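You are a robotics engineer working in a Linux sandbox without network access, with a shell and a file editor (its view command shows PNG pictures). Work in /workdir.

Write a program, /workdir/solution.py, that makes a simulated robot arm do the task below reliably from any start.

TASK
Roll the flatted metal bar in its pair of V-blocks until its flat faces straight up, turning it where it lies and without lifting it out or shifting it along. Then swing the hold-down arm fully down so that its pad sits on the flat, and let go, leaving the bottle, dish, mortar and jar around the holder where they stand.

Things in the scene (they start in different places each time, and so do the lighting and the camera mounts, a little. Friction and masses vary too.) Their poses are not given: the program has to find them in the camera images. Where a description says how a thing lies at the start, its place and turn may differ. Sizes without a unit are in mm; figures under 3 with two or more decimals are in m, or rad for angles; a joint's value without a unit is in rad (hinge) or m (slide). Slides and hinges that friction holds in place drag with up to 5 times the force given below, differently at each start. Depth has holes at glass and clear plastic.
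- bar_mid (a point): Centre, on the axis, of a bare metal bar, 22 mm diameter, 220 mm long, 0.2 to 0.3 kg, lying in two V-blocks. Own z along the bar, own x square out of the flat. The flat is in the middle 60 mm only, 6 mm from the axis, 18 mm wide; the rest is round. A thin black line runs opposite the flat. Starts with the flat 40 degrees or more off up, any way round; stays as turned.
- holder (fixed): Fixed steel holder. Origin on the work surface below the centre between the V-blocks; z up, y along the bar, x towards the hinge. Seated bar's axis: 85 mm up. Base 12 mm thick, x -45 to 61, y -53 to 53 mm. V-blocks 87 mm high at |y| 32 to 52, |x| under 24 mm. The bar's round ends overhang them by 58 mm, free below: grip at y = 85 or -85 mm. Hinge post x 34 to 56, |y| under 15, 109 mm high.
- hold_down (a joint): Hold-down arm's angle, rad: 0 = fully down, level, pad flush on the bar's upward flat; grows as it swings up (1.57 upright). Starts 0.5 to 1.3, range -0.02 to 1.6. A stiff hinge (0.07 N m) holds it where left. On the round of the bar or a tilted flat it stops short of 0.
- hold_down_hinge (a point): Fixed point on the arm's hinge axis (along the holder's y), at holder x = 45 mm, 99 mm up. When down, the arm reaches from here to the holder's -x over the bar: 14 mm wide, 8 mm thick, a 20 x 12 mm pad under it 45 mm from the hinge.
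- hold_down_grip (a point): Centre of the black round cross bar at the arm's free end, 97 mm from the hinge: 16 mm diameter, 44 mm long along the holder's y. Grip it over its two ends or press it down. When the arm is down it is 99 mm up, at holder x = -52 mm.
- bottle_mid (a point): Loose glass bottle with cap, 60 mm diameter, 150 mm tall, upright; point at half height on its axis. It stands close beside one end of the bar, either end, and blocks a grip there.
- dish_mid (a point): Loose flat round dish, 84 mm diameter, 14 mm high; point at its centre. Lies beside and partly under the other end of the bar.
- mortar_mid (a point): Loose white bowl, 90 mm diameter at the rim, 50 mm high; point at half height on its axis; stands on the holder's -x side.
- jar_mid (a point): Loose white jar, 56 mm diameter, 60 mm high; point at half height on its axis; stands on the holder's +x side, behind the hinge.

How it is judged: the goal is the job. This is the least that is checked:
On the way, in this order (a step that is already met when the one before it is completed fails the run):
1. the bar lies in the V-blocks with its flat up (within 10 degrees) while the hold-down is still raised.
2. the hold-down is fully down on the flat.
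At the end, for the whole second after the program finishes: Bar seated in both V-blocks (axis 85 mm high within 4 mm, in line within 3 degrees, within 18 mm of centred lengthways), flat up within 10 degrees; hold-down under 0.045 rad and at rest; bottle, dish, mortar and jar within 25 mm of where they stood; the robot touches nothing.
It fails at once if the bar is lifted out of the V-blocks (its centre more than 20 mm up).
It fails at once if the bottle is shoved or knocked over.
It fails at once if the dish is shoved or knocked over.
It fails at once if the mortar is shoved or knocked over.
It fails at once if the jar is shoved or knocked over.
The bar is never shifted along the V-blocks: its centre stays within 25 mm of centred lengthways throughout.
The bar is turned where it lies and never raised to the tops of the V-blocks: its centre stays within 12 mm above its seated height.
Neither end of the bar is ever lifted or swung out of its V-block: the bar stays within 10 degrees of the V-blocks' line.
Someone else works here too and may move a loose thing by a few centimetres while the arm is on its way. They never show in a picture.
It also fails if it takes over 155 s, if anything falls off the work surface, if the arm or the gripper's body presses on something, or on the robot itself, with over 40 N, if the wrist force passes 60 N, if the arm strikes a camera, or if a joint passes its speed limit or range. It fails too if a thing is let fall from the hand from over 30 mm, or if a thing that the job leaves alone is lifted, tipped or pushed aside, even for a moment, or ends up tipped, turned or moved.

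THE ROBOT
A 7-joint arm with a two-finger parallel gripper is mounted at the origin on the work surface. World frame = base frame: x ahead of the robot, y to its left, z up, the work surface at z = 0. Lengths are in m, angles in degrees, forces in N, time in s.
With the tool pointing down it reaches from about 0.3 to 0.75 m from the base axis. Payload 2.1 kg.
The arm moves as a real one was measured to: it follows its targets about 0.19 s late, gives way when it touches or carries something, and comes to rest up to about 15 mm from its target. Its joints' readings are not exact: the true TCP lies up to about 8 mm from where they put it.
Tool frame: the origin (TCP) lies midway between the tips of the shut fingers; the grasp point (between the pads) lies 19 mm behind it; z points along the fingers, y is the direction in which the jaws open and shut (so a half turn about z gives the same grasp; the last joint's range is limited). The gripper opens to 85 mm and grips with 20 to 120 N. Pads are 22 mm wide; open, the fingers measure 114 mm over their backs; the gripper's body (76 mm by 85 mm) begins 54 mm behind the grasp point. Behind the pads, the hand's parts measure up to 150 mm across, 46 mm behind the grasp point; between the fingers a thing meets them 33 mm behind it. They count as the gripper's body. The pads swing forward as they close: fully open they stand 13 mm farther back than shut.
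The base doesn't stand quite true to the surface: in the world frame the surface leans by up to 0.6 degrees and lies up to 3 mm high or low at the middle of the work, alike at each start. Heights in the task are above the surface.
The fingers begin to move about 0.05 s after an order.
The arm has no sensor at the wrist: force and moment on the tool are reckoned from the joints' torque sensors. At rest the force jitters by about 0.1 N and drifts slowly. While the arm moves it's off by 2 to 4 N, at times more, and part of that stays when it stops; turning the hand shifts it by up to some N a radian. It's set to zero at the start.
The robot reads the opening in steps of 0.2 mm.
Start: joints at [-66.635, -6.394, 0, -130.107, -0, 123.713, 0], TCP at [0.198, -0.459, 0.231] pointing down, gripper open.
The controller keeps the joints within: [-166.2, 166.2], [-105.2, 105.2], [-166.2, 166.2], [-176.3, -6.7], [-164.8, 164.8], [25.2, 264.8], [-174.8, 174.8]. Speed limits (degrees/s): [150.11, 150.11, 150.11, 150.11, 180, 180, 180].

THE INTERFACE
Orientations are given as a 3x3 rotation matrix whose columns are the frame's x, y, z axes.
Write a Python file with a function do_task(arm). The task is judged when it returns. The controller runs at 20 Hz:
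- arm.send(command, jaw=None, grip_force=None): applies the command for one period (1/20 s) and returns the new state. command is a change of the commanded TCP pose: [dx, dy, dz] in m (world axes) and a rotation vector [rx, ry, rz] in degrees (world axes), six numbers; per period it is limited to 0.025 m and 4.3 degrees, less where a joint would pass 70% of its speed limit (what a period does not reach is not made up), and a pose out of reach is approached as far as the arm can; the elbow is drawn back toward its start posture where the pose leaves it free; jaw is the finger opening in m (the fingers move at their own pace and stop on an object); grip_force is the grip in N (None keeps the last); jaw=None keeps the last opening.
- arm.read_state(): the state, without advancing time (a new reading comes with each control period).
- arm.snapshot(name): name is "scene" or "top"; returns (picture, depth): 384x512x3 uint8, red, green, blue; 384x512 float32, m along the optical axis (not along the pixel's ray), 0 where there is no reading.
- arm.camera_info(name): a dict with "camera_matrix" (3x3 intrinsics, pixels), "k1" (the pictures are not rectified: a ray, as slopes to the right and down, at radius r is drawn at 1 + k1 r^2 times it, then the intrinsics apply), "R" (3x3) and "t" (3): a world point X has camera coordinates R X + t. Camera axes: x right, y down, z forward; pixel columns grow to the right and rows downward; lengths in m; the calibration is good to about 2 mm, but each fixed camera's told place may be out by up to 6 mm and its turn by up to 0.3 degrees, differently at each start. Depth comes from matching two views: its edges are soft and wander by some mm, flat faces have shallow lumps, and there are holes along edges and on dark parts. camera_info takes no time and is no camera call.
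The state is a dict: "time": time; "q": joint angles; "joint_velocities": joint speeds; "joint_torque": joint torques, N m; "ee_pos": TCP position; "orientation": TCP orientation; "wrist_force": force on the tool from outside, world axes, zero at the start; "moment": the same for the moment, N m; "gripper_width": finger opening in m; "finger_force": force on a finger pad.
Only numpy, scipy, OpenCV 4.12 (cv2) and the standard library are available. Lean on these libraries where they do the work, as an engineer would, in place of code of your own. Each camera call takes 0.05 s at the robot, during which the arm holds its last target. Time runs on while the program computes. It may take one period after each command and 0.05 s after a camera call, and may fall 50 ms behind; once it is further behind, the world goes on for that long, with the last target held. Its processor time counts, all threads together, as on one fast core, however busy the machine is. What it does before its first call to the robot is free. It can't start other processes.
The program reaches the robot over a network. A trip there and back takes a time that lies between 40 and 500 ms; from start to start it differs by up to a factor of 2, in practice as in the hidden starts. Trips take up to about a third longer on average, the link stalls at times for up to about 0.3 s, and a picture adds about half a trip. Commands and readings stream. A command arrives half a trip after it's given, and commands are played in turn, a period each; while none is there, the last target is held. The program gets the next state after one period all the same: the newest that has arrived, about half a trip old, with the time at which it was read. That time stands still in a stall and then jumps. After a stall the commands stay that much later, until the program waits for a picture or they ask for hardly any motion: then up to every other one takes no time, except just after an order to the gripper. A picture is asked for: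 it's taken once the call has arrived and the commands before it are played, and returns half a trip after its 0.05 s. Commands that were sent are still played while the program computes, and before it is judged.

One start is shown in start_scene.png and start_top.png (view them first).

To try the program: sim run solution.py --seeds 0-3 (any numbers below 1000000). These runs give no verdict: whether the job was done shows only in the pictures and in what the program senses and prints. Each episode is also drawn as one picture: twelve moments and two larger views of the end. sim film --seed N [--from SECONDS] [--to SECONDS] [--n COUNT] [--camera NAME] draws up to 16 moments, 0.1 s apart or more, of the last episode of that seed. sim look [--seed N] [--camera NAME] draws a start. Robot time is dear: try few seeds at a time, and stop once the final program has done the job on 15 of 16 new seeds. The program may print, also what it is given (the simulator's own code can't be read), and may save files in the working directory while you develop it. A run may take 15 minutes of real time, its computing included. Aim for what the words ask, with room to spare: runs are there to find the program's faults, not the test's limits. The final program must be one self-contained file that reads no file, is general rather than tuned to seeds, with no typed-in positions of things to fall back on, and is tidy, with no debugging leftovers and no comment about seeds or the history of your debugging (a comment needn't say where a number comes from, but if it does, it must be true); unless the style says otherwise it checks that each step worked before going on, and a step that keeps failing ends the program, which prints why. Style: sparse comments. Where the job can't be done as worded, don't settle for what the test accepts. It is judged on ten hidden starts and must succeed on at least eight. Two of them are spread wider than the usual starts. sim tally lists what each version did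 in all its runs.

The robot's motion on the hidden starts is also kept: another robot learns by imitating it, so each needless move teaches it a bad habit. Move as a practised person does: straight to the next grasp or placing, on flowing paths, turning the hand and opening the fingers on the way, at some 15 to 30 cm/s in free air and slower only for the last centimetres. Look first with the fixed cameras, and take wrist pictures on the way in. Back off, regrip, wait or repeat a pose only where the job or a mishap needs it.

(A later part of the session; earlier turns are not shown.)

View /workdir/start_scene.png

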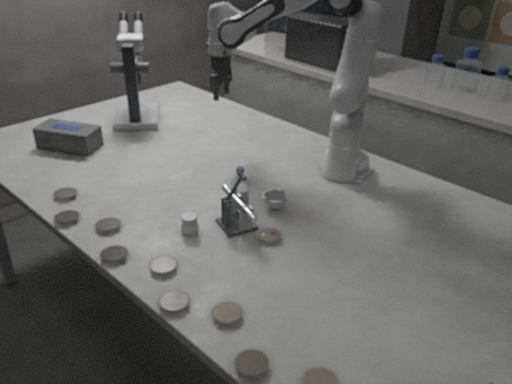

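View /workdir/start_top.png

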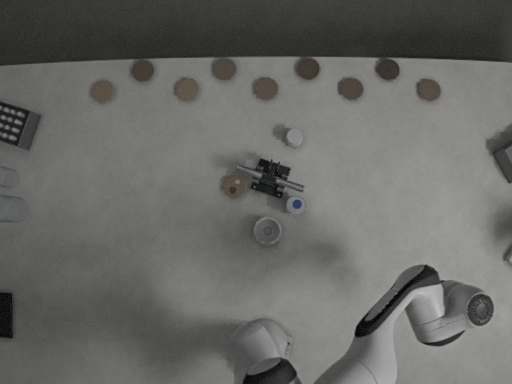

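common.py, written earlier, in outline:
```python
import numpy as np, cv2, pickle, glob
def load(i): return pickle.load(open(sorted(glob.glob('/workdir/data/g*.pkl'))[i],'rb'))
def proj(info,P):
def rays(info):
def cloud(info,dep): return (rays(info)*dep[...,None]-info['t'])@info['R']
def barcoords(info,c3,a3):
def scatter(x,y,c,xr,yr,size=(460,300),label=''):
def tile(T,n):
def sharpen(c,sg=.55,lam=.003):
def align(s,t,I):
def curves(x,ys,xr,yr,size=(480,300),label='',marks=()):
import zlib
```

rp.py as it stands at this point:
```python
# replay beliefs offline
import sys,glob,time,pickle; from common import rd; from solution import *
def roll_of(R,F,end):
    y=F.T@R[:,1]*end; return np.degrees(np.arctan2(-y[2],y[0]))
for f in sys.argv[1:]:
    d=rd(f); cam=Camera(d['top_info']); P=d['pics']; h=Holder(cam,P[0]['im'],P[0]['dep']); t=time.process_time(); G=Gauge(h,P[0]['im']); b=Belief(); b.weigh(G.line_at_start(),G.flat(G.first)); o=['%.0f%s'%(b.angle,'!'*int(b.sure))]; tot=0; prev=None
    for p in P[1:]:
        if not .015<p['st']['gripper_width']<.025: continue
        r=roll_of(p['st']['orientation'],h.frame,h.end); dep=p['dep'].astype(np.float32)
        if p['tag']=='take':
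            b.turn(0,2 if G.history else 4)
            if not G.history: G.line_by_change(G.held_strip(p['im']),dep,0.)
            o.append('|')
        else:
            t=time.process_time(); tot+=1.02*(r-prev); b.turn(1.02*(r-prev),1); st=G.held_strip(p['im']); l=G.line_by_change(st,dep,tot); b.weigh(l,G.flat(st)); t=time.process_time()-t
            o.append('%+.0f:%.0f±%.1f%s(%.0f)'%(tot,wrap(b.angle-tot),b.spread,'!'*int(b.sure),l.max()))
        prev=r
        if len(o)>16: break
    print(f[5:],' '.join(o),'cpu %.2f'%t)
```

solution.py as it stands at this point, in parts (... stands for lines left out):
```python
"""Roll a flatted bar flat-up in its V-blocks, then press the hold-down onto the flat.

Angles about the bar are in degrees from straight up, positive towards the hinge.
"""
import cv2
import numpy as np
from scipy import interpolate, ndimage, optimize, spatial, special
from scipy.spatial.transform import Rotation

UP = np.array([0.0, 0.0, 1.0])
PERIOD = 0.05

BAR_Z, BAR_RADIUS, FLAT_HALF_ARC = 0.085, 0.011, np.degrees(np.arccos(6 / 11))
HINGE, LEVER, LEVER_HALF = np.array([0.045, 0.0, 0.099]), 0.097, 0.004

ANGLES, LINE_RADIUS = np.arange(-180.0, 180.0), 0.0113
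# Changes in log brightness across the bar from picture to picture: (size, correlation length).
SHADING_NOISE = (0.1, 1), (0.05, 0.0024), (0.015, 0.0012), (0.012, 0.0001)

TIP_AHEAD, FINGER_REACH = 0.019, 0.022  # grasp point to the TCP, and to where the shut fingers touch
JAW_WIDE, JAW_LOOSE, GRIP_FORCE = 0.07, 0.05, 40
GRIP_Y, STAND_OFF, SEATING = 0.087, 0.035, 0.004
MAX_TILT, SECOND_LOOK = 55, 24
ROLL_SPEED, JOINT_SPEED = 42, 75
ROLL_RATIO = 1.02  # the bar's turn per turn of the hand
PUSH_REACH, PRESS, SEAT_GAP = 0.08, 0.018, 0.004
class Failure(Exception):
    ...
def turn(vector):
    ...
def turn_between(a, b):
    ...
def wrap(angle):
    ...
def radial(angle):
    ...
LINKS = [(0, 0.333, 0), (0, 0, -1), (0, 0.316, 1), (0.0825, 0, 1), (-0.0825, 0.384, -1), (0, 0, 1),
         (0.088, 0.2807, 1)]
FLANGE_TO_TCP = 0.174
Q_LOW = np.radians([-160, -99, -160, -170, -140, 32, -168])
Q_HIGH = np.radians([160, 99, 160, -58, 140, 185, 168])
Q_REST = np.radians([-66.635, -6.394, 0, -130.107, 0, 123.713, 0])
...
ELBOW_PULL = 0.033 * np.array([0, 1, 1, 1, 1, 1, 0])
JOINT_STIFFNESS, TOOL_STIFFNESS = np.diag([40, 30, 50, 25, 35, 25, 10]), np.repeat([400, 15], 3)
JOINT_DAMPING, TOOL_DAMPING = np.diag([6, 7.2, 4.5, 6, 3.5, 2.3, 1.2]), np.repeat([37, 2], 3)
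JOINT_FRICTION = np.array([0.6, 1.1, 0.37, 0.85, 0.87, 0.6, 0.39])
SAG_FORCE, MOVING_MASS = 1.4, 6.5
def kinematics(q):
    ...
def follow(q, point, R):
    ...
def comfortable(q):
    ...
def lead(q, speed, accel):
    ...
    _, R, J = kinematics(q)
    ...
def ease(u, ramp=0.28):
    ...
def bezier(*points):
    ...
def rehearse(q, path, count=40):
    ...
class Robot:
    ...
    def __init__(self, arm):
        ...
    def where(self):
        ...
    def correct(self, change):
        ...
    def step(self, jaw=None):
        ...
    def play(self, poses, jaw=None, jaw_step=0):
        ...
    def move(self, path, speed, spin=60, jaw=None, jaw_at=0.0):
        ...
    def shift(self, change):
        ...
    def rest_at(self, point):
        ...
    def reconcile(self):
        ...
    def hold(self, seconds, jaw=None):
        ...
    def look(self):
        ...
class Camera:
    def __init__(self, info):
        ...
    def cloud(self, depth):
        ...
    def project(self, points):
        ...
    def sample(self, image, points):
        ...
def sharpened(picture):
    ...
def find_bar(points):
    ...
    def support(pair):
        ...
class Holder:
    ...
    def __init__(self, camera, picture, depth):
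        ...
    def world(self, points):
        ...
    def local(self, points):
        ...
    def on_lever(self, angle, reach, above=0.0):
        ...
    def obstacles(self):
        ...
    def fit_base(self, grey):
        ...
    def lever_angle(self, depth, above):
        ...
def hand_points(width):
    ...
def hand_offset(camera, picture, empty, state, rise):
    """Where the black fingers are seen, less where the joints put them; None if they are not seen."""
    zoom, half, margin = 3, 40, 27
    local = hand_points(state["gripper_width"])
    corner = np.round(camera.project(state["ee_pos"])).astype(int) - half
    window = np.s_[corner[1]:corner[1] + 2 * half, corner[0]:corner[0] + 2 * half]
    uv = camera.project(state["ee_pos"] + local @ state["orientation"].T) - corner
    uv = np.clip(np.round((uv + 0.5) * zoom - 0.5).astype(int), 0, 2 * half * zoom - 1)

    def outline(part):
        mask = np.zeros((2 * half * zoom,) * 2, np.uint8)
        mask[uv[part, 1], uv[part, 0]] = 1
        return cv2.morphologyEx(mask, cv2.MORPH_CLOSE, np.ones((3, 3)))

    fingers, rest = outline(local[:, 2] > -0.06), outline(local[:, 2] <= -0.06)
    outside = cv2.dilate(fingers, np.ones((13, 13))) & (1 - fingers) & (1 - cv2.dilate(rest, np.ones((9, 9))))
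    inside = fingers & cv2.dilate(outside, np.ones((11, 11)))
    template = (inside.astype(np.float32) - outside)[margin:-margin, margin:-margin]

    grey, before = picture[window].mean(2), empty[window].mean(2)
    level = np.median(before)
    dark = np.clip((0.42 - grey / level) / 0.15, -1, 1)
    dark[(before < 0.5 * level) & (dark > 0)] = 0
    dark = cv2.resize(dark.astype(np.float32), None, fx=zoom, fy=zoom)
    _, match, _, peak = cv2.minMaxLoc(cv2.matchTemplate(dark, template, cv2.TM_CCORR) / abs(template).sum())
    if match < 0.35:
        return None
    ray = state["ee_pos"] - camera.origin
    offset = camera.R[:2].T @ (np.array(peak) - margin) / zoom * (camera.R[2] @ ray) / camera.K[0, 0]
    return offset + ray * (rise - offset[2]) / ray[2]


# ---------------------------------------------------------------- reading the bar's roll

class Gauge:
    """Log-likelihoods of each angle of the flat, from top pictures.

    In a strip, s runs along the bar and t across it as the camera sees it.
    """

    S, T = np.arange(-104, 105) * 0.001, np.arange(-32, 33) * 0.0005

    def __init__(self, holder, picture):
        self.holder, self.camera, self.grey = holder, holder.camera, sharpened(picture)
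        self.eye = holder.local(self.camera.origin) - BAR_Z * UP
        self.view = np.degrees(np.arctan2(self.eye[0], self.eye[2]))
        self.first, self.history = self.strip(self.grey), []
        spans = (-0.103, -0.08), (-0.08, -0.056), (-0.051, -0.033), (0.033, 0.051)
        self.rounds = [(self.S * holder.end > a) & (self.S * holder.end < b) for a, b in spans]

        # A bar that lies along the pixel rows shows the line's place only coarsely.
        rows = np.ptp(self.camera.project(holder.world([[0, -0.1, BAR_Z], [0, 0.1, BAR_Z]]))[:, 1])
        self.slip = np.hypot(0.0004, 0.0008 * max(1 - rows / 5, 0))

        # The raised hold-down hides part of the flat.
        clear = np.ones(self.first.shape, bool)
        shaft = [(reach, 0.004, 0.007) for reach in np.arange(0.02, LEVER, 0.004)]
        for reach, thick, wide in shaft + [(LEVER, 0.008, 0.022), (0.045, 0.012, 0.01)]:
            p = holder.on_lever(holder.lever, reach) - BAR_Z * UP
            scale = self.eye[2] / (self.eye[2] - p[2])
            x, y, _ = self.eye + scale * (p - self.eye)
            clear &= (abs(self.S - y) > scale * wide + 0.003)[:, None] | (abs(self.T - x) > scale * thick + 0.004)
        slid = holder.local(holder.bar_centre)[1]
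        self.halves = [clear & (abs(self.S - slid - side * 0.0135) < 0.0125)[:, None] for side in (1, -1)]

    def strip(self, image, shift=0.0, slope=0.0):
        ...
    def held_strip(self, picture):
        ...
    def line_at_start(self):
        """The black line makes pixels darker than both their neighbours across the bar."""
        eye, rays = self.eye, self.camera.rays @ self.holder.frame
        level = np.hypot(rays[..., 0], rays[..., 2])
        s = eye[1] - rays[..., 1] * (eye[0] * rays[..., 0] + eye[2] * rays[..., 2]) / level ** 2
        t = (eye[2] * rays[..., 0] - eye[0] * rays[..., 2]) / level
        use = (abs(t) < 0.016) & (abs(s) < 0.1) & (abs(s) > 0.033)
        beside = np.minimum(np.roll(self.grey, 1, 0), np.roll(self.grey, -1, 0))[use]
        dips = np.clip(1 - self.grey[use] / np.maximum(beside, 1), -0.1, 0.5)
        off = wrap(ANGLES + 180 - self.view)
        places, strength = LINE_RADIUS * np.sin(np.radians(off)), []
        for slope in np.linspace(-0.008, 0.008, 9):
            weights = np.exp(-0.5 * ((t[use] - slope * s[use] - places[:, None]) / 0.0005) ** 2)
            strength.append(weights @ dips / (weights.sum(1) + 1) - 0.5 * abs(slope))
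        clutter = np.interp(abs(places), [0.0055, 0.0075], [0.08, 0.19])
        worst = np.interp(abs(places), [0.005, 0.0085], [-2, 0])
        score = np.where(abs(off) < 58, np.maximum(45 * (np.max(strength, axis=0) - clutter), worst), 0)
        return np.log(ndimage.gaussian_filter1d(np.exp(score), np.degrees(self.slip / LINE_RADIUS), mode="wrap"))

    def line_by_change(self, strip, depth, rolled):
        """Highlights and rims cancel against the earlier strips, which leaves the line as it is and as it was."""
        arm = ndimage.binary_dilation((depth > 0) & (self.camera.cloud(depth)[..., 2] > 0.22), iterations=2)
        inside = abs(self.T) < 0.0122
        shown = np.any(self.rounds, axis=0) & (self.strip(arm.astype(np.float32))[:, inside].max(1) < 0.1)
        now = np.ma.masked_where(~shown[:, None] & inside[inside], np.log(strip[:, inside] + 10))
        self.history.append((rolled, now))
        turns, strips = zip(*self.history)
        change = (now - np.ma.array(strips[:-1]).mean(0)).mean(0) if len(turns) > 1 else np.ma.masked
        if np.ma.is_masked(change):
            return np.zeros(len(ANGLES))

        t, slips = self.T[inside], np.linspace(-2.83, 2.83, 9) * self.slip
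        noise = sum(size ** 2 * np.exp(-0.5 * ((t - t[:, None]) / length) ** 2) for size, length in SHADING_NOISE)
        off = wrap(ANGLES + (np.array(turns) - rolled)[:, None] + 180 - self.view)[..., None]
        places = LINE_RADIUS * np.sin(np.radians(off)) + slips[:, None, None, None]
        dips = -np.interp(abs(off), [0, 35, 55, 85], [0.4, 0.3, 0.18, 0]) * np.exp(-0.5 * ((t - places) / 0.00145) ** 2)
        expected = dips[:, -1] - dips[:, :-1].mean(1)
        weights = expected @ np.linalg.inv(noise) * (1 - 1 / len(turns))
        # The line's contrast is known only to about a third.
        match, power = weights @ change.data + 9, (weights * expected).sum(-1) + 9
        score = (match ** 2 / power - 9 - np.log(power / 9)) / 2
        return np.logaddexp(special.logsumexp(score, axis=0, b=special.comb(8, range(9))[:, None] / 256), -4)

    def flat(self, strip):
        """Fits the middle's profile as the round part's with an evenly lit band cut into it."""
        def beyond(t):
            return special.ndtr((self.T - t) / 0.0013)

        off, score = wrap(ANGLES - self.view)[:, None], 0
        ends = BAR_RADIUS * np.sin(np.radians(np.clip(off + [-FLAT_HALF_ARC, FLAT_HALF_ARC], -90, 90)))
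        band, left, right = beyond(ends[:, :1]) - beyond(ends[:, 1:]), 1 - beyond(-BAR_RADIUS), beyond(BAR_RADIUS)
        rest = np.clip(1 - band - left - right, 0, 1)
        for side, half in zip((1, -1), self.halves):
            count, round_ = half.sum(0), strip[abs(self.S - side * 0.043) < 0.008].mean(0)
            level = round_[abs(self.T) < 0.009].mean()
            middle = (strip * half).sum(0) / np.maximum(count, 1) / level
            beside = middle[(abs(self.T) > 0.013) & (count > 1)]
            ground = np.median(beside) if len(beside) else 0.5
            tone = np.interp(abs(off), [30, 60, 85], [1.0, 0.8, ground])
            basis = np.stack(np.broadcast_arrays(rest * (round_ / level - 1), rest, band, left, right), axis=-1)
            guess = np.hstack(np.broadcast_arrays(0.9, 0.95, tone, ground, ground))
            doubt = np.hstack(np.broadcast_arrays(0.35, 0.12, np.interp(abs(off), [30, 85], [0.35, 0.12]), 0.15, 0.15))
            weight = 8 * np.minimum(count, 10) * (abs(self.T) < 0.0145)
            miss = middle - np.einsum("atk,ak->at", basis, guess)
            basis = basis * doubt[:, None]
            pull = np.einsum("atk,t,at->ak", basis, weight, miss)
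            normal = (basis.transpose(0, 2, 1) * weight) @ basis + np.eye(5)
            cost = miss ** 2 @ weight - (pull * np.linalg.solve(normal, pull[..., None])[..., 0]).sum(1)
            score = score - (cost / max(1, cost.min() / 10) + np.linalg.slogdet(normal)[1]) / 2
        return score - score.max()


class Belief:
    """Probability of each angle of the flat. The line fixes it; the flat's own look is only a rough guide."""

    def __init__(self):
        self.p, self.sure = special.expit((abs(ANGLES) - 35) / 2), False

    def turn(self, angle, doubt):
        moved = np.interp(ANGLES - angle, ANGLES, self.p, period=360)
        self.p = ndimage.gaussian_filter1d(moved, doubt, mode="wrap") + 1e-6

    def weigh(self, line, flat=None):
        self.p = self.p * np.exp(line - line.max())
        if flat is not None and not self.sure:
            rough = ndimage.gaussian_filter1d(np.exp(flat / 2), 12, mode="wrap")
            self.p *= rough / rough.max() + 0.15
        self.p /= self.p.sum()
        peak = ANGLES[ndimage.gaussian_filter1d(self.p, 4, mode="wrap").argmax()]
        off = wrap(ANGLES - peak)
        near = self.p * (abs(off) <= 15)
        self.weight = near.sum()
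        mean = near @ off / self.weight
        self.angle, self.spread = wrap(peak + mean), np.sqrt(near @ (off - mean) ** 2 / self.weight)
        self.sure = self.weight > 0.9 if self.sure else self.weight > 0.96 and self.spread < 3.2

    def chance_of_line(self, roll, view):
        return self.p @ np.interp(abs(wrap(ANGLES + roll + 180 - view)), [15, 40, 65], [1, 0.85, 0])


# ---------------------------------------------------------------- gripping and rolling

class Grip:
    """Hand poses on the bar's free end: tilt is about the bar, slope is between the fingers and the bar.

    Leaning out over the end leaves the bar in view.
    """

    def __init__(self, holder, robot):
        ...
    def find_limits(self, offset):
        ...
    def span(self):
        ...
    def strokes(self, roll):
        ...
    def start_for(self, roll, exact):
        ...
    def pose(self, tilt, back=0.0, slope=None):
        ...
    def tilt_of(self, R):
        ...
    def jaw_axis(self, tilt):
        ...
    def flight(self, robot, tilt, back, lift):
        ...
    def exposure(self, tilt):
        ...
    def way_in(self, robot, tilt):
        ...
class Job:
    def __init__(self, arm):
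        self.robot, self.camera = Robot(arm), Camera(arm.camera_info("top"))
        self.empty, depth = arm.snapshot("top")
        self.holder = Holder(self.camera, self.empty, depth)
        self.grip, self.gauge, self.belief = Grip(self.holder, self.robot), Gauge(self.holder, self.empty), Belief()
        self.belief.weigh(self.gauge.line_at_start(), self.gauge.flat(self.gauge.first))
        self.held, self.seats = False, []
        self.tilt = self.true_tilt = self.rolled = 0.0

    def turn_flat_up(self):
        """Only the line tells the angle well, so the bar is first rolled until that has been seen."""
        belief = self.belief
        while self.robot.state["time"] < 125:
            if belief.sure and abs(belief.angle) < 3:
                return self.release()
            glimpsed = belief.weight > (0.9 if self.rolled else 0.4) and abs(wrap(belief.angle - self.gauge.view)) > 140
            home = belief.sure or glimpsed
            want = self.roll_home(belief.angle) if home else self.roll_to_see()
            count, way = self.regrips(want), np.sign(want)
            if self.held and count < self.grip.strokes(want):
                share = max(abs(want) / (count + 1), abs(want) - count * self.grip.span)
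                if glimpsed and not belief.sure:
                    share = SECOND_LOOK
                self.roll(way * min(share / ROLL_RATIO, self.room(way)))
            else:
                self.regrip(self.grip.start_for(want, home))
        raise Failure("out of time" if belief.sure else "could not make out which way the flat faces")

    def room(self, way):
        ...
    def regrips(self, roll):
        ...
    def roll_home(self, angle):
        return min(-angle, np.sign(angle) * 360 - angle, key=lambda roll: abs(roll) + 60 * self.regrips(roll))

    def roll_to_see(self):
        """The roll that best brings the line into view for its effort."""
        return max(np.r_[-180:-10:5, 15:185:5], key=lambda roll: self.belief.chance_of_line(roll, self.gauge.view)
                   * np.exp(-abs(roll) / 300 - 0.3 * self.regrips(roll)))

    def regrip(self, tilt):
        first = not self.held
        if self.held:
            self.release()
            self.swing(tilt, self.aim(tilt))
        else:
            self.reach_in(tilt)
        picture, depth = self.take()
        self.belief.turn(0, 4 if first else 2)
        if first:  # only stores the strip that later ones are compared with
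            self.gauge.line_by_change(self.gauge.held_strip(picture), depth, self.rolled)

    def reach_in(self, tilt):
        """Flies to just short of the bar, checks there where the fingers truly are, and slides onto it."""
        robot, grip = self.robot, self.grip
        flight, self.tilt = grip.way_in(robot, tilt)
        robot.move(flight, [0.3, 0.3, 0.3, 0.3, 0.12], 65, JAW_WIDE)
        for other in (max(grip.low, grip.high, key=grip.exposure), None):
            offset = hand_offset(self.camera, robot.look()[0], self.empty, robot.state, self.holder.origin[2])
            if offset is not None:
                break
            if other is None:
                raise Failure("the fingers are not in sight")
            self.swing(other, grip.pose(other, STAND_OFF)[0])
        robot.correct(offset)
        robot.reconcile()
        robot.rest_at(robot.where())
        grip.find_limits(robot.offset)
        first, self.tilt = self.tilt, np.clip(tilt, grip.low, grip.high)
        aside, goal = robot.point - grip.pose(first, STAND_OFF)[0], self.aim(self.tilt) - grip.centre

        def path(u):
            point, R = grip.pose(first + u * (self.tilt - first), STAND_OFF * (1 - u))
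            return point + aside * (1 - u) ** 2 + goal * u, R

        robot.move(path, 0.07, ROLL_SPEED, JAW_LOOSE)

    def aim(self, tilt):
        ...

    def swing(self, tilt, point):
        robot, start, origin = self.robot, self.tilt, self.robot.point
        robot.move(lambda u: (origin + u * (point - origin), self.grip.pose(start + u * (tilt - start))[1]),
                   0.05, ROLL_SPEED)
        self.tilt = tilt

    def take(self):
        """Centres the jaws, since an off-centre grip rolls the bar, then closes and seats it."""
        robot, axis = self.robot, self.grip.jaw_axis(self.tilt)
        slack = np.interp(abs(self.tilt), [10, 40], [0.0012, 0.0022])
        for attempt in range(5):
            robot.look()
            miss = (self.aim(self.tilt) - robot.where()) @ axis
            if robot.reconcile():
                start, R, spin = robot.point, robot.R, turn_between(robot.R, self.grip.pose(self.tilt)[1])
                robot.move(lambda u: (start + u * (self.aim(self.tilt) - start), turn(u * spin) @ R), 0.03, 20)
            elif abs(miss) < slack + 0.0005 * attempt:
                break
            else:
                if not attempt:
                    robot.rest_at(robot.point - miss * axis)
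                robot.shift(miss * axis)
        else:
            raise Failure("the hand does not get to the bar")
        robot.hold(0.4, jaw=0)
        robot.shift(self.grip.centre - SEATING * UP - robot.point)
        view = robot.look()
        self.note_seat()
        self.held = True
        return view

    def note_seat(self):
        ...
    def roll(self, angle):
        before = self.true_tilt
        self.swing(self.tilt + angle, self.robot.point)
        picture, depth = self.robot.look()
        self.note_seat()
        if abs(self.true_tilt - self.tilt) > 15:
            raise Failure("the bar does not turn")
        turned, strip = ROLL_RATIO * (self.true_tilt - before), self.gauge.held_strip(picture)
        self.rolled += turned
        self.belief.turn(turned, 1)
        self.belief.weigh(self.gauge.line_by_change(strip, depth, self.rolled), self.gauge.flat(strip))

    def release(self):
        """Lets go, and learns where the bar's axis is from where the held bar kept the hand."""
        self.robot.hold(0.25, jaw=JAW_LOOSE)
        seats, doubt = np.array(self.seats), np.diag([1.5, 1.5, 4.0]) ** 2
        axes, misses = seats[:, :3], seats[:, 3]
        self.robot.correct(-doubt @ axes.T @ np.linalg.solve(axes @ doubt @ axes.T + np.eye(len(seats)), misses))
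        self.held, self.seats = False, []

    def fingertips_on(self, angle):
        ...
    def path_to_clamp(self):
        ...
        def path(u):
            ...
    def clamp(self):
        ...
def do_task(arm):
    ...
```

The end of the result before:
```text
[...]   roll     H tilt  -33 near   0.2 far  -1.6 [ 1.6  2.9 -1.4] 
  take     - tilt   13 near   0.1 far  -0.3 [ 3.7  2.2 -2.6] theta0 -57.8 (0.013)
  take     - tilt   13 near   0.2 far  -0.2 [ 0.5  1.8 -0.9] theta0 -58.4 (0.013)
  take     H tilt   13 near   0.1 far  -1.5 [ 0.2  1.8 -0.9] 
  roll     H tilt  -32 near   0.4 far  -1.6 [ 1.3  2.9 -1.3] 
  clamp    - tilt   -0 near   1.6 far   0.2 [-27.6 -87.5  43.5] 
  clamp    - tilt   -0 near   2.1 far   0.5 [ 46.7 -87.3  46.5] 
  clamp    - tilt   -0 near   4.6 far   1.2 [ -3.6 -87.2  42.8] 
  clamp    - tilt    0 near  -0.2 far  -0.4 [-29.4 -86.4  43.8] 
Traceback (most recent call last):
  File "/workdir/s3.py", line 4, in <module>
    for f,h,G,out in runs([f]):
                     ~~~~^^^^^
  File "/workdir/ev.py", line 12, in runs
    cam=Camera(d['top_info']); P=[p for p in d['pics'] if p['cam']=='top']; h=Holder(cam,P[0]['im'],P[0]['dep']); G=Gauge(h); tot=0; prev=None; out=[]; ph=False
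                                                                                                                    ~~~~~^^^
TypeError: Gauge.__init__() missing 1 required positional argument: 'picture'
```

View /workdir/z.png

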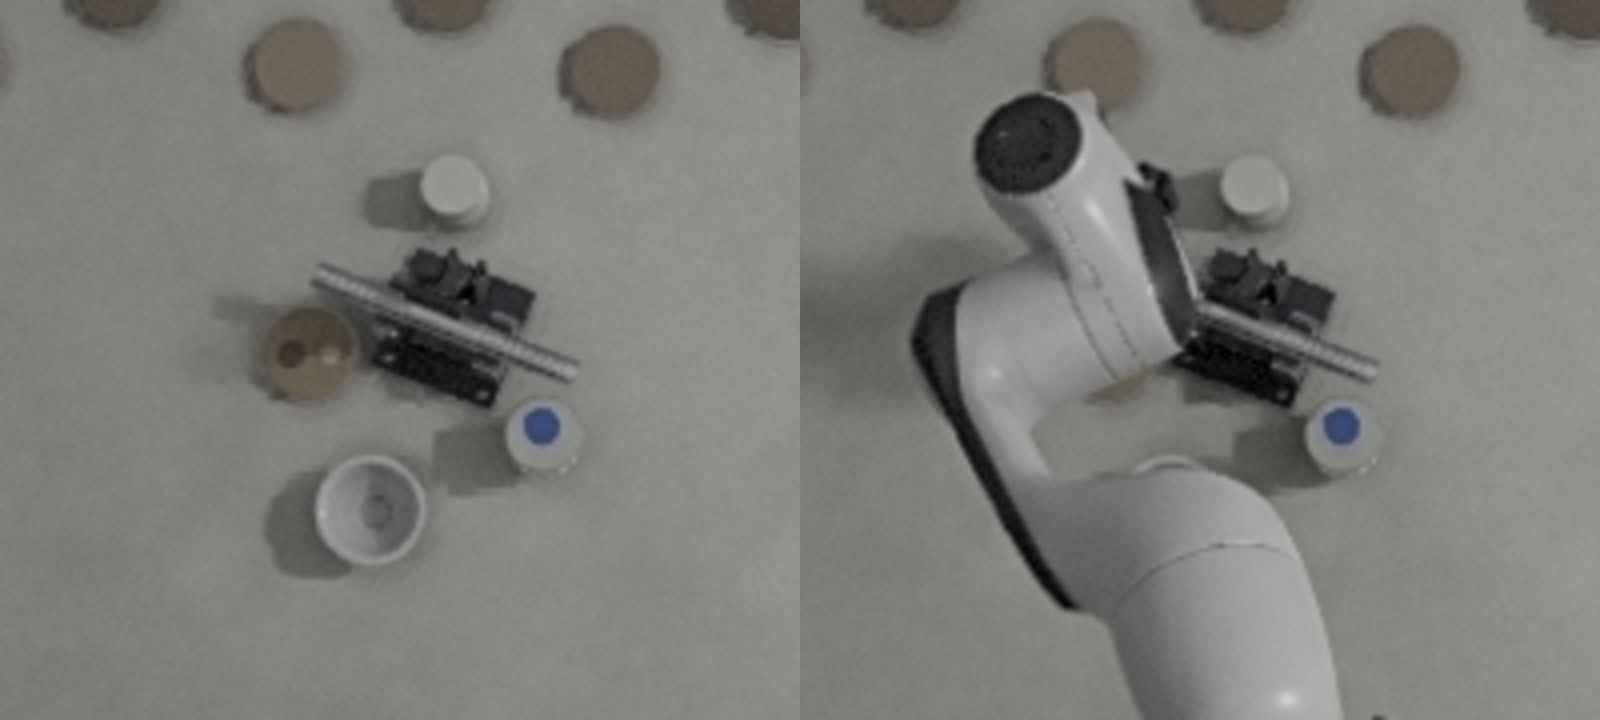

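```bash
cd /workdir && cat > s4.py <<'E'
import sys; from common import rd,tile; from solution import *
d=rd(sys.argv[1]); cam=Camera(d['top_info']); P=d['pics']; h=Holder(cam,P[0]['im'],P[0]['dep']); G=Gauge(h,P[0]['im']); T=[]
c=cam.project(h.world([0,0,.085])); print(c); c=c.round().astype(int)
for p in [P[i] for i in eval(sys.argv[2])]:
    g=sharpened(p['im'])[c[1]-7:c[1]+8,c[0]-40:c[0]+40]; o=cv2.resize(np.clip(g*1.5,0,255).astype(np.uint8),None,fx=11,fy=11,interpolation=0); o=cv2.cvtColor(o,8)
    cv2.putText(o,'%s %.0f w%.0f'%(p['tag'],p['st']['time'],p['st']['gripper_width']*1e3),(3,14),0,.5,(0,255,255)); T.append(o)
cv2.imwrite('z.png',tile(T,2))
E
python s4.py data/f_600_640.z "[0,3,4,5,7,8,9,11,12,16]"
```

View /workdir/z.png

```text
[221.38426395 157.16922098]
```

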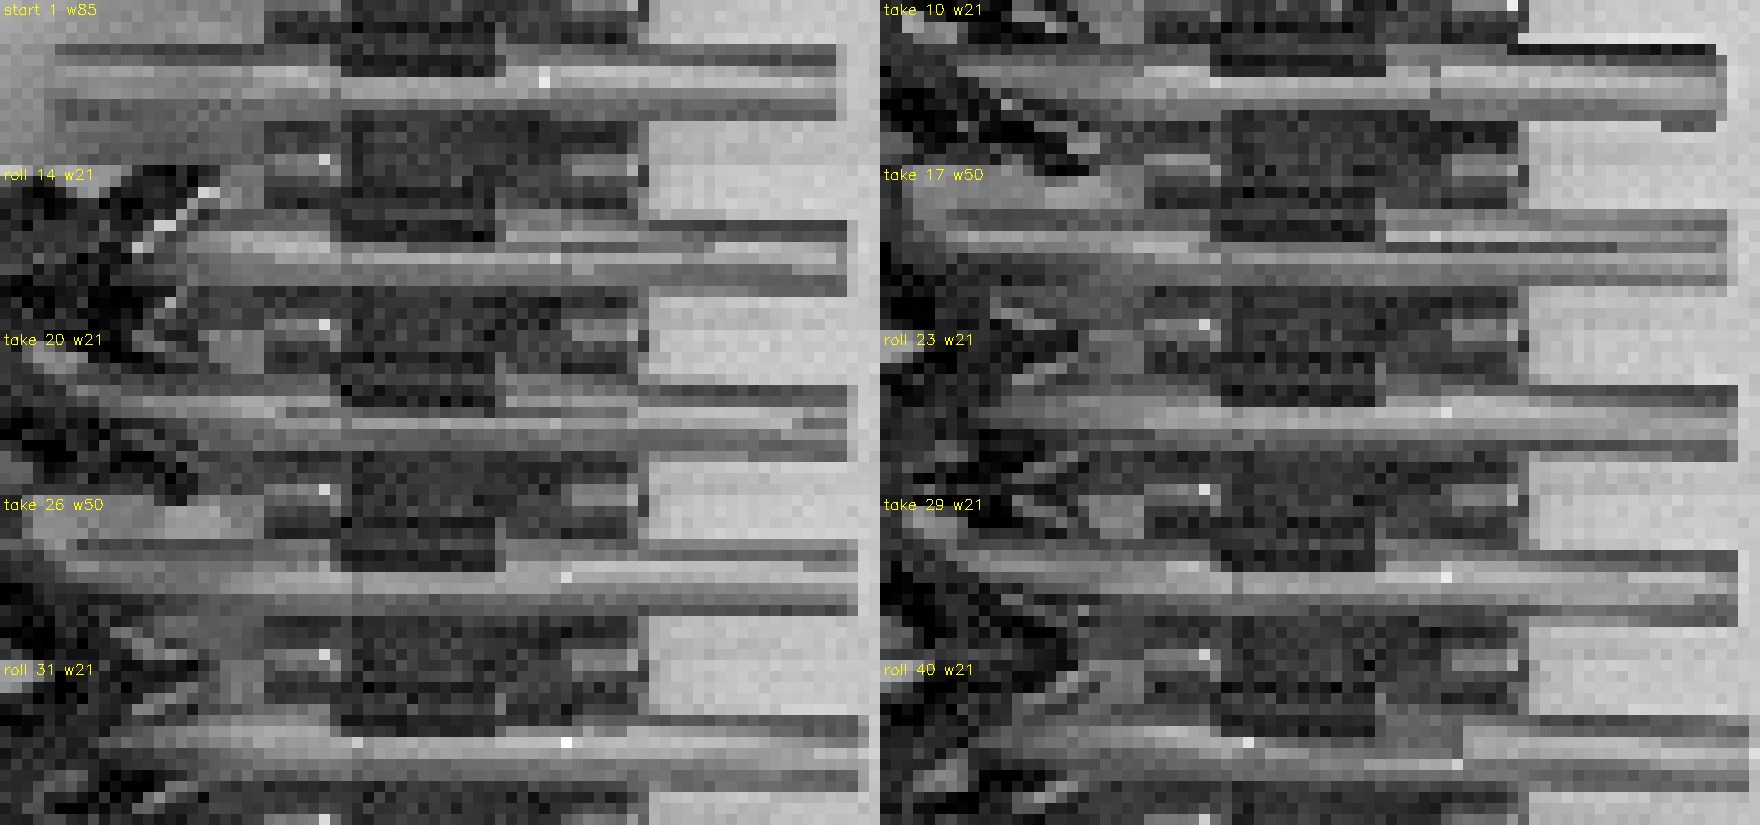

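```bash
cd /workdir && cp solution.py sol_v2.py && cat > mk2.py <<'E'
import sys,glob,pickle; from common import rd; from sol_v2 import *
def roll_of(R,F,end):
    y=F.T@R[:,1]*end; return np.degrees(np.arctan2(-y[2],y[0]))
DS={}
for f in sorted(glob.glob('data/f_*.z')+glob.glob('old2/f_*.z')+glob.glob('old/f_*.z')):
    d=rd(f); cam=Camera(d['top_info']); P=[p for p in d['pics'] if p['tag'] not in('clamp','reach_in')]; h=Holder(cam,P[0]['im'],P[0]['dep']); G=Gauge(h,P[0]['im']); L=[]; tot=0; prev=0
    isheld=lambda p:.015<p['st']['gripper_width']<.025
    for i,p in enumerate(P):
        held=isheld(p); r=roll_of(p['st']['orientation'],h.frame,h.end)
        if i and not held and not(i+1<len(P) and isheld(P[i+1])): continue
        if p['tag']=='roll': tot+=1.02*(r-prev)
        prev=r; st=G.held_strip(p['im']) if held else G.strip(sharpened(p['im'])); G.history=[]; G.line_by_change(st,p['dep'].astype(np.float32),0)
        L.append(dict(tot=tot,held=held,tilt=r,tag=p['tag'],x=G.history[0][1],flat=G.flat(st)))
    rows=np.ptp(cam.project(h.world([[0,-.1,BAR_Z],[0,.1,BAR_Z]]))[:,1]); k,_,_,_,a=d['bel'][-1]
    th0=wrap(a-L[-1]['tot'])
    if '600_640' in f: th0=-128
    if f=='old/f_576_694.z': th0=-171; L=L[:18]
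    DS[f]=dict(L=L,rows=rows,view=G.view,th0=th0,abs=G.line_at_start()); print(f,len(L),'rows %.1f th0 %.0f'%(rows,th0))
pickle.dump(DS,open('ds2.pkl','wb'))
E
python mk2.py; cat > nz.py <<'E'
import pickle; from sol_v2 import *
DS=pickle.load(open('ds2.pkl','rb')); t=Gauge.T[abs(Gauge.T)<.0122]; se=lambda l:np.exp(-.5*((t-t[:,None])/l)**2)
def sample(d):
    L=[l for l in d['L'] if abs(wrap(d['th0']+l['tot']+180-d['view']))>88][:14]; o=[]
    for i,l in enumerate(L):
        ot=[m['x'] for m in L[max(i-3,0):i] if abs(m['tot']-l['tot'])>12]
        if ot:
            ref=np.ma.median(np.ma.array(ot),0); D=(l['x']-ref).mean(0); g=np.sqrt((np.gradient(ref.filled(0),t,axis=1)[~np.ma.getmaskarray(ref).any(1)]**2).mean(0)); o.append((D.data,ndimage.gaussian_filter1d(g,2)))
    return o
for lo,hi in((0,1.5),(1.5,4),(4,10),(10,20),(20,99)):
    X=[x for d in DS.values() if lo<=d['rows']<hi for x in sample(d)]
    if not X: continue
    def nll(v,X=X):
        v=np.exp(v); o=0
        for D,g in X:
            c=.1**2+v[0]**2*se(.003)+.01**2*np.eye(len(t))+np.outer(g,g)*v[1]**2*1e-6*se(.002); o+=D@np.linalg.solve(c,D)+np.linalg.slogdet(c)[1]
        return o/len(X)
    r=optimize.minimize(nll,np.log([.04,.3]),method='Nelder-Mead',options=dict(xatol=.03,fatol=.02)); print(lo,hi,len(X),np.exp(r.x).round(3),round(r.fun,1),(np.mean([g for _,g in X],0)[::6]*1e-3).round(2))
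E
python nz.py
```

```text
data/f_442_469.z 37 rows 9.7 th0 56
data/f_481_576.z 9 rows 1.1 th0 156
data/f_553_434.z 42 rows 6.0 th0 -60
data/f_600_640.z 13 rows 0.1 th0 -128
data/f_602_618.z 7 rows 22.9 th0 140
old/f_445_527.z 12 rows 17.6 th0 119
old/f_481_498.z 8 rows 27.3 th0 43
old/f_547_531.z 9 rows 3.0 th0 -156
old/f_576_694.z 18 rows 26.2 th0 -171
old/f_577_533.z 8 rows 24.0 th0 85
old/f_584_436.z 7 rows 24.4 th0 173
old2/f_440_645.z 10 rows 18.9 th0 -169
old2/f_466_525.z 8 rows 26.6 th0 -82
old2/f_466_694.z 19 rows 24.9 th0 155
old2/f_469_512.z 14 rows 0.8 th0 116
old2/f_481_498.z 8 rows 27.3 th0 43
old2/f_485_653.z 11 rows 13.8 th0 -94
old2/f_517_651.z 23 rows 24.8 th0 -119
old2/f_543_530.z 8 rows 19.1 th0 50
old2/f_556_464.z 24 rows 22.1 th0 -138
old2/f_576_694.z 10 rows 26.2 th0 -171
old2/f_593_356.z 19 rows 8.8 th0 -156
old2/f_596_548.z 23 rows 7.2 th0 -118
0 1.5 2 [0.088 0.494] -362.5 [0.15 0.11 0.06 0.07 0.06 0.08 0.12 0.11 0.16]
4 10 31 [0.061 0.1  ] -389.7 [0.13 0.08 0.06 0.05 0.04 0.05 0.09 0.1  0.13]
10 20 10 [0.037 0.364] -385.0 [0.15 0.09 0.05 0.06 0.06 0.07 0.09 0.11 0.16]
20 99 42 [0.042 0.302] -383.1 [0.18 0.13 0.09 0.09 0.07 0.07 0.1  0.11 0.16]
```

```bash
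cd /workdir && python - <<'E'
s=open('solution.py').read()
def rep(a,b):
    global s
    assert s.count(a)==1,(s.count(a),a); s=s.replace(a,b)
i=s.index("    def line_by_change("); j=s.index("    def flat(self, strip)")
s=s[:i]+'''    def add(self, picture, depth, held, rolled):
        strip = self.held_strip(picture) if held else self.strip(sharpened(picture))
        arm = ndimage.binary_dilation((depth > 0) & (self.camera.cloud(depth)[..., 2] > 0.22), iterations=2)
        shown = np.any(self.rounds, axis=0) & (self.strip(arm.astype(np.float32))[:, self.INSIDE].max(1) < 0.1)
        logs = np.log(strip[:, self.INSIDE] + 10)
        self.looks.append(Look(rolled, held, np.ma.masked_where(np.broadcast_to(~shown[:, None], logs.shape), logs)))
        return strip

    def line(self, look):
        """Highlights and rims cancel against looks at other rolls, which leaves the line as a dip."""
        others = [other.logs for other in self.looks if abs(wrap(other.rolled - look.rolled)) > 12]
        if not others:
            return self.line_at_start() if look is self.looks[0] else np.zeros(len(ANGLES))
        t, plain = self.T[self.INSIDE], np.ma.median(np.ma.array(others), axis=0)
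        change = (look.logs - plain).mean(0)
        if np.ma.is_masked(change):
            return np.zeros(len(ANGLES))

        def alike(length):
            return np.exp(-0.5 * ((t - t[:, None]) / length) ** 2)

        # Shading drifts between pictures, and edges that are not quite lined up leave a trace.
        steep = np.sqrt((np.gradient(np.ma.compress_rows(plain), t, axis=1) ** 2).mean(0))
        trace = ndimage.gaussian_filter1d(steep, 2) * (0.0003 + 0.0009 * self.coarse)
        noise = 0.1 ** 2 + 0.045 ** 2 * alike(0.003) + np.outer(trace, trace) * alike(0.002) + 0.012 ** 2 * np.eye(len(t))

        off = wrap(ANGLES + 180 - self.view)[:, None]
        slips = np.linspace(-2.83, 2.83, 9)[:, None, None] * (0.00045 + 0.0006 * self.coarse * look.held)
        dips = np.exp(-0.5 * ((t - slips - LINE_RADIUS * np.sin(np.radians(off))) / 0.00145) ** 2)
        dips *= -np.interp(abs(off), [0, 35, 55, 85], [0.4, 0.3, 0.18, 0])
        weights = dips @ np.linalg.inv(noise)
        # The line's contrast is known only to about a third, and it may fall between pixel rows.
        match, power = weights @ change.data + 9, (weights * dips).sum(-1) + 9
        score = (match ** 2 / power - 9 - np.log(power / 9)) / 2
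        score = special.logsumexp(score, axis=0, b=special.comb(8, range(9))[:, None] / 256)
        return np.logaddexp(score, -3 + 2 * self.coarse)

'''+s[j:]
rep("""        self.first, self.history = self.strip(self.grey), []
""","""        self.first, self.looks = self.strip(self.grey), []
""")
rep("""        self.slip = np.hypot(0.0004, 0.0008 * max(1 - rows / 5, 0))
""","""        self.coarse = max(1 - rows / 5, 0)
""")
rep("""np.degrees(self.slip / LINE_RADIUS), mode="wrap"))""","""2 + 2 * self.coarse, mode="wrap"))""")
rep("""np.arange(-32, 33) * 0.0005
""","""np.arange(-32, 33) * 0.0005
    INSIDE = abs(T) < 0.0122
""")
rep("""# Changes in log brightness across the bar from picture to picture: (size, correlation length).
SHADING_NOISE = (0.1, 1), (0.05, 0.0024), (0.015, 0.0012), (0.012, 0.0001)
""","")
rep("class Gauge:","Look = namedtuple(\"Look\", \"rolled held logs\")\n\n\nclass Gauge:")
rep("import cv2\n","from collections import namedtuple\n\nimport cv2\n")
i=s.index("class Belief:"); j=s.index("    def chance_of_line")
s=s[:i]+'''class Belief:
    """Probability of each angle of the flat. The line fixes it; the flat's own look is only a rough guide."""

    def __init__(self, gauge):
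        self.gauge, self.steps, self.rolled, self.sure = gauge, [], 0.0, False

    def update(self, view, held, turned=0.0, doubt=1.0):
        """Takes in a picture. It also sheds light on the earlier ones, so all are weighed anew."""
        self.rolled += turned
        strip, rough = self.gauge.add(*view, held, self.rolled), 1
        if (turned or not self.steps) and not self.sure:
            rough = ndimage.gaussian_filter1d(np.exp(self.gauge.flat(strip) / 2), 12, mode="wrap")
            rough = rough / rough.max() + 0.15
        self.steps.append((turned, doubt, rough))

        p = special.expit((abs(ANGLES) - 35) / 2)
        for look, (turned, doubt, rough) in zip(self.gauge.looks, self.steps):
            p = ndimage.gaussian_filter1d(np.interp(ANGLES - turned, ANGLES, p, period=360), doubt, mode="wrap")
            line = self.gauge.line(look)
            p = (p + 1e-7) * np.exp(line - line.max()) * rough
            p /= p.sum()

        peak = ANGLES[ndimage.gaussian_filter1d(p, 4, mode="wrap").argmax()]
        off = wrap(ANGLES - peak)
        near = p * (abs(off) <= 15)
        self.p, self.weight, mean = p, near.sum(), near @ off / near.sum()
        self.angle, self.spread = wrap(peak + mean), np.sqrt(near @ (off - mean) ** 2 / self.weight)
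        self.sure = self.weight > 0.9 if self.sure else self.weight > 0.96 and self.spread < 3.2

'''+s[j:]
rep("def chance_of_line(self, roll, view):","def chance_of_line(self, roll):")
rep("roll + 180 - view)), [15","roll + 180 - self.gauge.view)), [15")
rep("chance_of_line(roll, self.gauge.view)","chance_of_line(roll)")
rep("""        self.grip, self.gauge, self.belief = Grip(self.holder, self.robot), Gauge(self.holder, self.empty), Belief()
        self.belief.weigh(self.gauge.line_at_start(), self.gauge.flat(self.gauge.first))
        self.held, self.seats = False, []
        self.tilt = self.true_tilt = self.rolled = 0.0
""","""        self.grip, self.belief = Grip(self.holder, self.robot), Belief(Gauge(self.holder, self.empty))
        self.belief.update((self.empty, depth), held=False)
        self.held, self.seats = False, []
        self.tilt = self.true_tilt = 0.0
""")
rep("""            glimpsed = belief.weight > (0.9 if self.rolled else 0.4) and abs(wrap(belief.angle - self.gauge.view)) > 140
""","""            in_view = abs(wrap(belief.angle - belief.gauge.view)) > 140
            glimpsed = in_view and belief.weight > (0.9 if belief.rolled else 0.4)
""")
i=s.index("    def regrip(self, tilt):"); j=s.index("    def reach_in")
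s=s[:i]+'''    def regrip(self, tilt):
        if self.held:
            self.release()
            self.swing(tilt, self.aim(tilt))
            self.belief.update(self.centre_jaws(), held=False, doubt=1.5)
        else:
            self.reach_in(tilt)
            self.centre_jaws()
        self.belief.update(self.take(), held=True, doubt=np.interp(abs(self.tilt), [10, 35], [3, 1.5]))

'''+s[j:]
rep('''    def take(self):
        """Centres the jaws, since an off-centre grip rolls the bar, then closes and seats it."""
''','''    def centre_jaws(self):
        """An off-centre grip would roll the bar."""
''')
rep("""            robot.look()
            miss = (self.aim""","""            view = robot.look()
            miss = (self.aim""")
rep("""0.0005 * attempt:
                break
""","""0.0005 * attempt:
                return view
""")
rep("""        else:
            raise Failure("the hand does not get to the bar")
        robot.hold(0.4, jaw=0)
""","""        raise Failure("the hand does not get to the bar")

    def take(self):
        robot = self.robot
        robot.hold(0.4, jaw=0)
""")
rep("        picture, depth = self.robot.look()\n","        view = self.robot.look()\n")
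i=s.index("        turned, strip = ROLL_RATIO"); j=s.index("    def release")
s=s[:i]+"        self.belief.update(view, held=True, turned=ROLL_RATIO * (self.true_tilt - before))\n\n"+s[j:]
open('solution.py','w').write(s)
E
cat > rp.py <<'E'
import sys,glob,time,pickle; from solution import *
DS=pickle.load(open('ds2.pkl','rb'))
for f,d in sorted(DS.items(),key=lambda x:x[1]['rows']):
    G=Gauge.__new__(Gauge); G.view=d['view']; G.coarse=max(1-d['rows']/5,0); G.looks=[]; G.line_at_start=lambda:d['abs']; G.flat=lambda l:l['flat']
    G.add=lambda l,_,held,rolled:(G.looks.append(Look(rolled,held,l['x'])),l)[1]; b=Belief(G); o=[]; last=0; t=0
    for i,l in enumerate(d['L'][:14]):
        if i==1: continue
        t=time.process_time(); b.update((l,0),l['held'],l['tot']-last,1 if l['tag']=='roll' or not i else 1.5 if not l['held'] else np.interp(abs(l['tilt']),[10,35],[3,1.5])); last=l['tot']; t=time.process_time()-t
        off=wrap(d['th0']+last+180-G.view)
        o.append('%s%s%+.0f/%.1f%s'%('r' if l['tag']=='roll' else 'H' if l['held'] else 'f','[%d]'%off if abs(off)<65 else '',wrap(b.angle-last-d['th0']),b.spread,'!' if b.sure else '?' if b.weight>.9 else ''))
    print(f[-9:-2],'%4.1f'%d['rows'],' '.join(o),'cpu%.2f'%t)
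E
python rp.py
```

```text
600_640  0.1 f[60]+26/8.2 H[60]+26/8.2 r[-9]+22/5.4 f[-9]+13/2.2! H[-9]+14/3.4! r[-56]+14/3.2! f[-56]+13/2.5! H[-56]+13/3.4! r+13/3.6! f+11/4.0! H+12/4.8! r+12/5.0! cpu0.08
469_512  0.8 f[-61]-19/8.7 H[-61]-19/8.7 r[14]+12/3.4? r+11/3.8? f+9/4.3? H+10/4.0? r+11/4.0? f+11/4.3? H+11/4.6? r+9/4.7? f+10/4.9? H+10/5.1? r[-5]+5/3.5? cpu0.10
481_576  1.1 f[-20]+1/4.2? H[-20]+1/4.4? r-1/2.8! r[-18]-1/2.6! r-1/2.8! f-1/3.2! H-1/3.5! r-1/3.7! cpu0.05
547_531  3.0 f[30]+78/8.2 H[30]+78/8.2 r+4/4.7? r[0]+8/4.2? r+7/4.5? f+6/3.9? H+6/4.1? r+5/3.7? cpu0.06
553_434  6.0 f-16/8.7 H-16/8.7 r[45]-2/3.6? f[45]-2/2.6! H[45]-0/2.6! r[23]-2/1.9! f[23]-3/1.8! H[23]-3/1.8! r[-40]-3/1.8! f[-40]-4/2.0! H[-40]-5/2.1! r[-24]-4/1.8! r[-10]-5/1.6! cpu0.10
596_548  7.2 f-14/7.2 H-14/7.4 r[24]+10/4.5 f[24]+1/3.5? H[24]+9/2.3! r[2]+6/1.7! r[62]+3/1.9! f[62]+1/2.4! H[62]-2/2.9! r-1/2.7! f-1/3.1! H-0/3.5! r+0/3.6! cpu0.10
593_356  8.8 f[32]+7/3.7 H[32]+7/3.9 r+6/2.6! f+6/3.3! H-21/2.9! r+7/3.9! f+7/4.2! H+7/4.3! r+8/4.4! f+7/4.6! H+7/4.8! r+8/4.9! f+8/5.1! cpu0.11
442_469  9.7 f-2/8.2 H-2/8.2 r[-18]+1/2.5! r[-44]+2/2.0! f[-44]+2/2.0! H[-44]+2/2.0! r[-29]+1/1.7! r[-15]+1/1.5! r[-1]-1/1.5! r[13]-0/1.5! r[27]-0/1.5! r[41]-0/1.6! f[41]+0/1.8! cpu0.10
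485_653 13.8 f+3/8.4 H+3/8.4 r[2]+0/2.6! r[63]-1/2.7! f[63]-1/2.8! H[63]-1/2.7! r-1/2.9! f-1/3.3! H-0/3.7! r-0/3.8! cpu0.07
445_527 17.6 f[-58]-163/7.0 H[-58]-163/7.2 r+5/3.0! r[-52]+4/2.4! f[-52]+4/2.2! H[-52]+5/2.3! r[9]+4/1.8! r+5/2.2! f+5/2.5! H+6/2.8! r+5/3.0! cpu0.07
440_645 18.9 f[11]-4/3.0 H[11]-4/4.2 r[42]+0/1.9! f[42]-1/1.9! H[42]-2/1.9! r-0/2.3! f-1/2.7! H-0/3.1! r-1/3.3! cpu0.06
543_530 19.1 f+5/8.2 H+5/8.2 r[-38]+6/2.8! r+6/2.9! f+6/3.3! H+5/3.8! r+6/3.9! cpu0.04
556_464 22.1 f[48]-146/8.3 H[48]-146/8.3 r+3/3.2! r[55]+2/2.8! f[55]+1/2.7! H[55]+1/2.8! r[-14]+5/2.4! r[-29]+4/1.7! f[-29]+4/1.7! H[-29]+4/1.9! r+4/2.2! f+4/2.7! H+4/3.4! cpu0.10
602_618 22.9 f[-33]+1/2.6! H[-33]+1/3.5! r+1/2.5! f+73/2.1! H+73/2.1! r+1/3.9! cpu0.04
577_533 24.0 f+0/8.2 H+0/8.2 r[-5]-2/2.3! r+90/2.4! f+90/1.9! H+90/1.8! r+89/2.1! cpu0.04
584_436 24.4 f[2]+0/2.4! H[2]+0/2.8! r+88/2.2! f+88/1.8! H+88/1.6! r+89/2.0! cpu0.04
517_651 24.8 f[63]-165/8.2 H[63]-165/8.2 r+4/5.3 r[60]+1/3.8? f[60]-1/3.0! H[60]-1/2.9! r[-5]+3/2.2! f[-5]+1/1.6! H[-5]+1/1.6! r+1/1.9! f+1/2.5! H+1/2.9! r+1/3.1! cpu0.09
466_694 24.9 f[-25]+6/2.5? H[-25]+6/2.9? r+61/2.5! f+61/2.0! H+61/1.8! r+6/2.9 f+6/3.2? H+6/3.6? r+7/3.7? f+7/3.9? H+7/4.2? r+6/4.3? f+6/4.5? cpu0.10
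576_694 26.2 f[19]-143/7.2 H[19]-143/7.3 r-36/3.4 f-58/2.0! H-58/1.8! r-58/2.1! f-0/3.5! H-1/4.0! r-1/4.3! f-1/4.6! H-2/4.8! r-1/5.8! f+1/6.7! cpu0.11
576_694 26.2 f[19]-143/7.2 H[19]-143/7.3 r-29/3.7 f-48/2.3 H-28/2.1! r-29/2.5! f-1/3.9! H-1/4.0! r-3/4.0! cpu0.05
466_525 26.6 f-18/8.4 H-18/8.4 r[26]-2/2.5! r-2/2.7 f-83/2.0! H-83/1.8! r-3/3.6! cpu0.04
481_498 27.3 f+5/8.1 H+6/8.3 r[-30]-2/2.7! r-1/2.9! f-1/3.2! H-1/3.6! r-1/3.7! cpu0.04
481_498 27.3 f+5/8.1 H+6/8.3 r[-42]-1/3.1! r-1/3.3! f-1/3.6! H-0/3.9! r-0/4.1! cpu0.04
```

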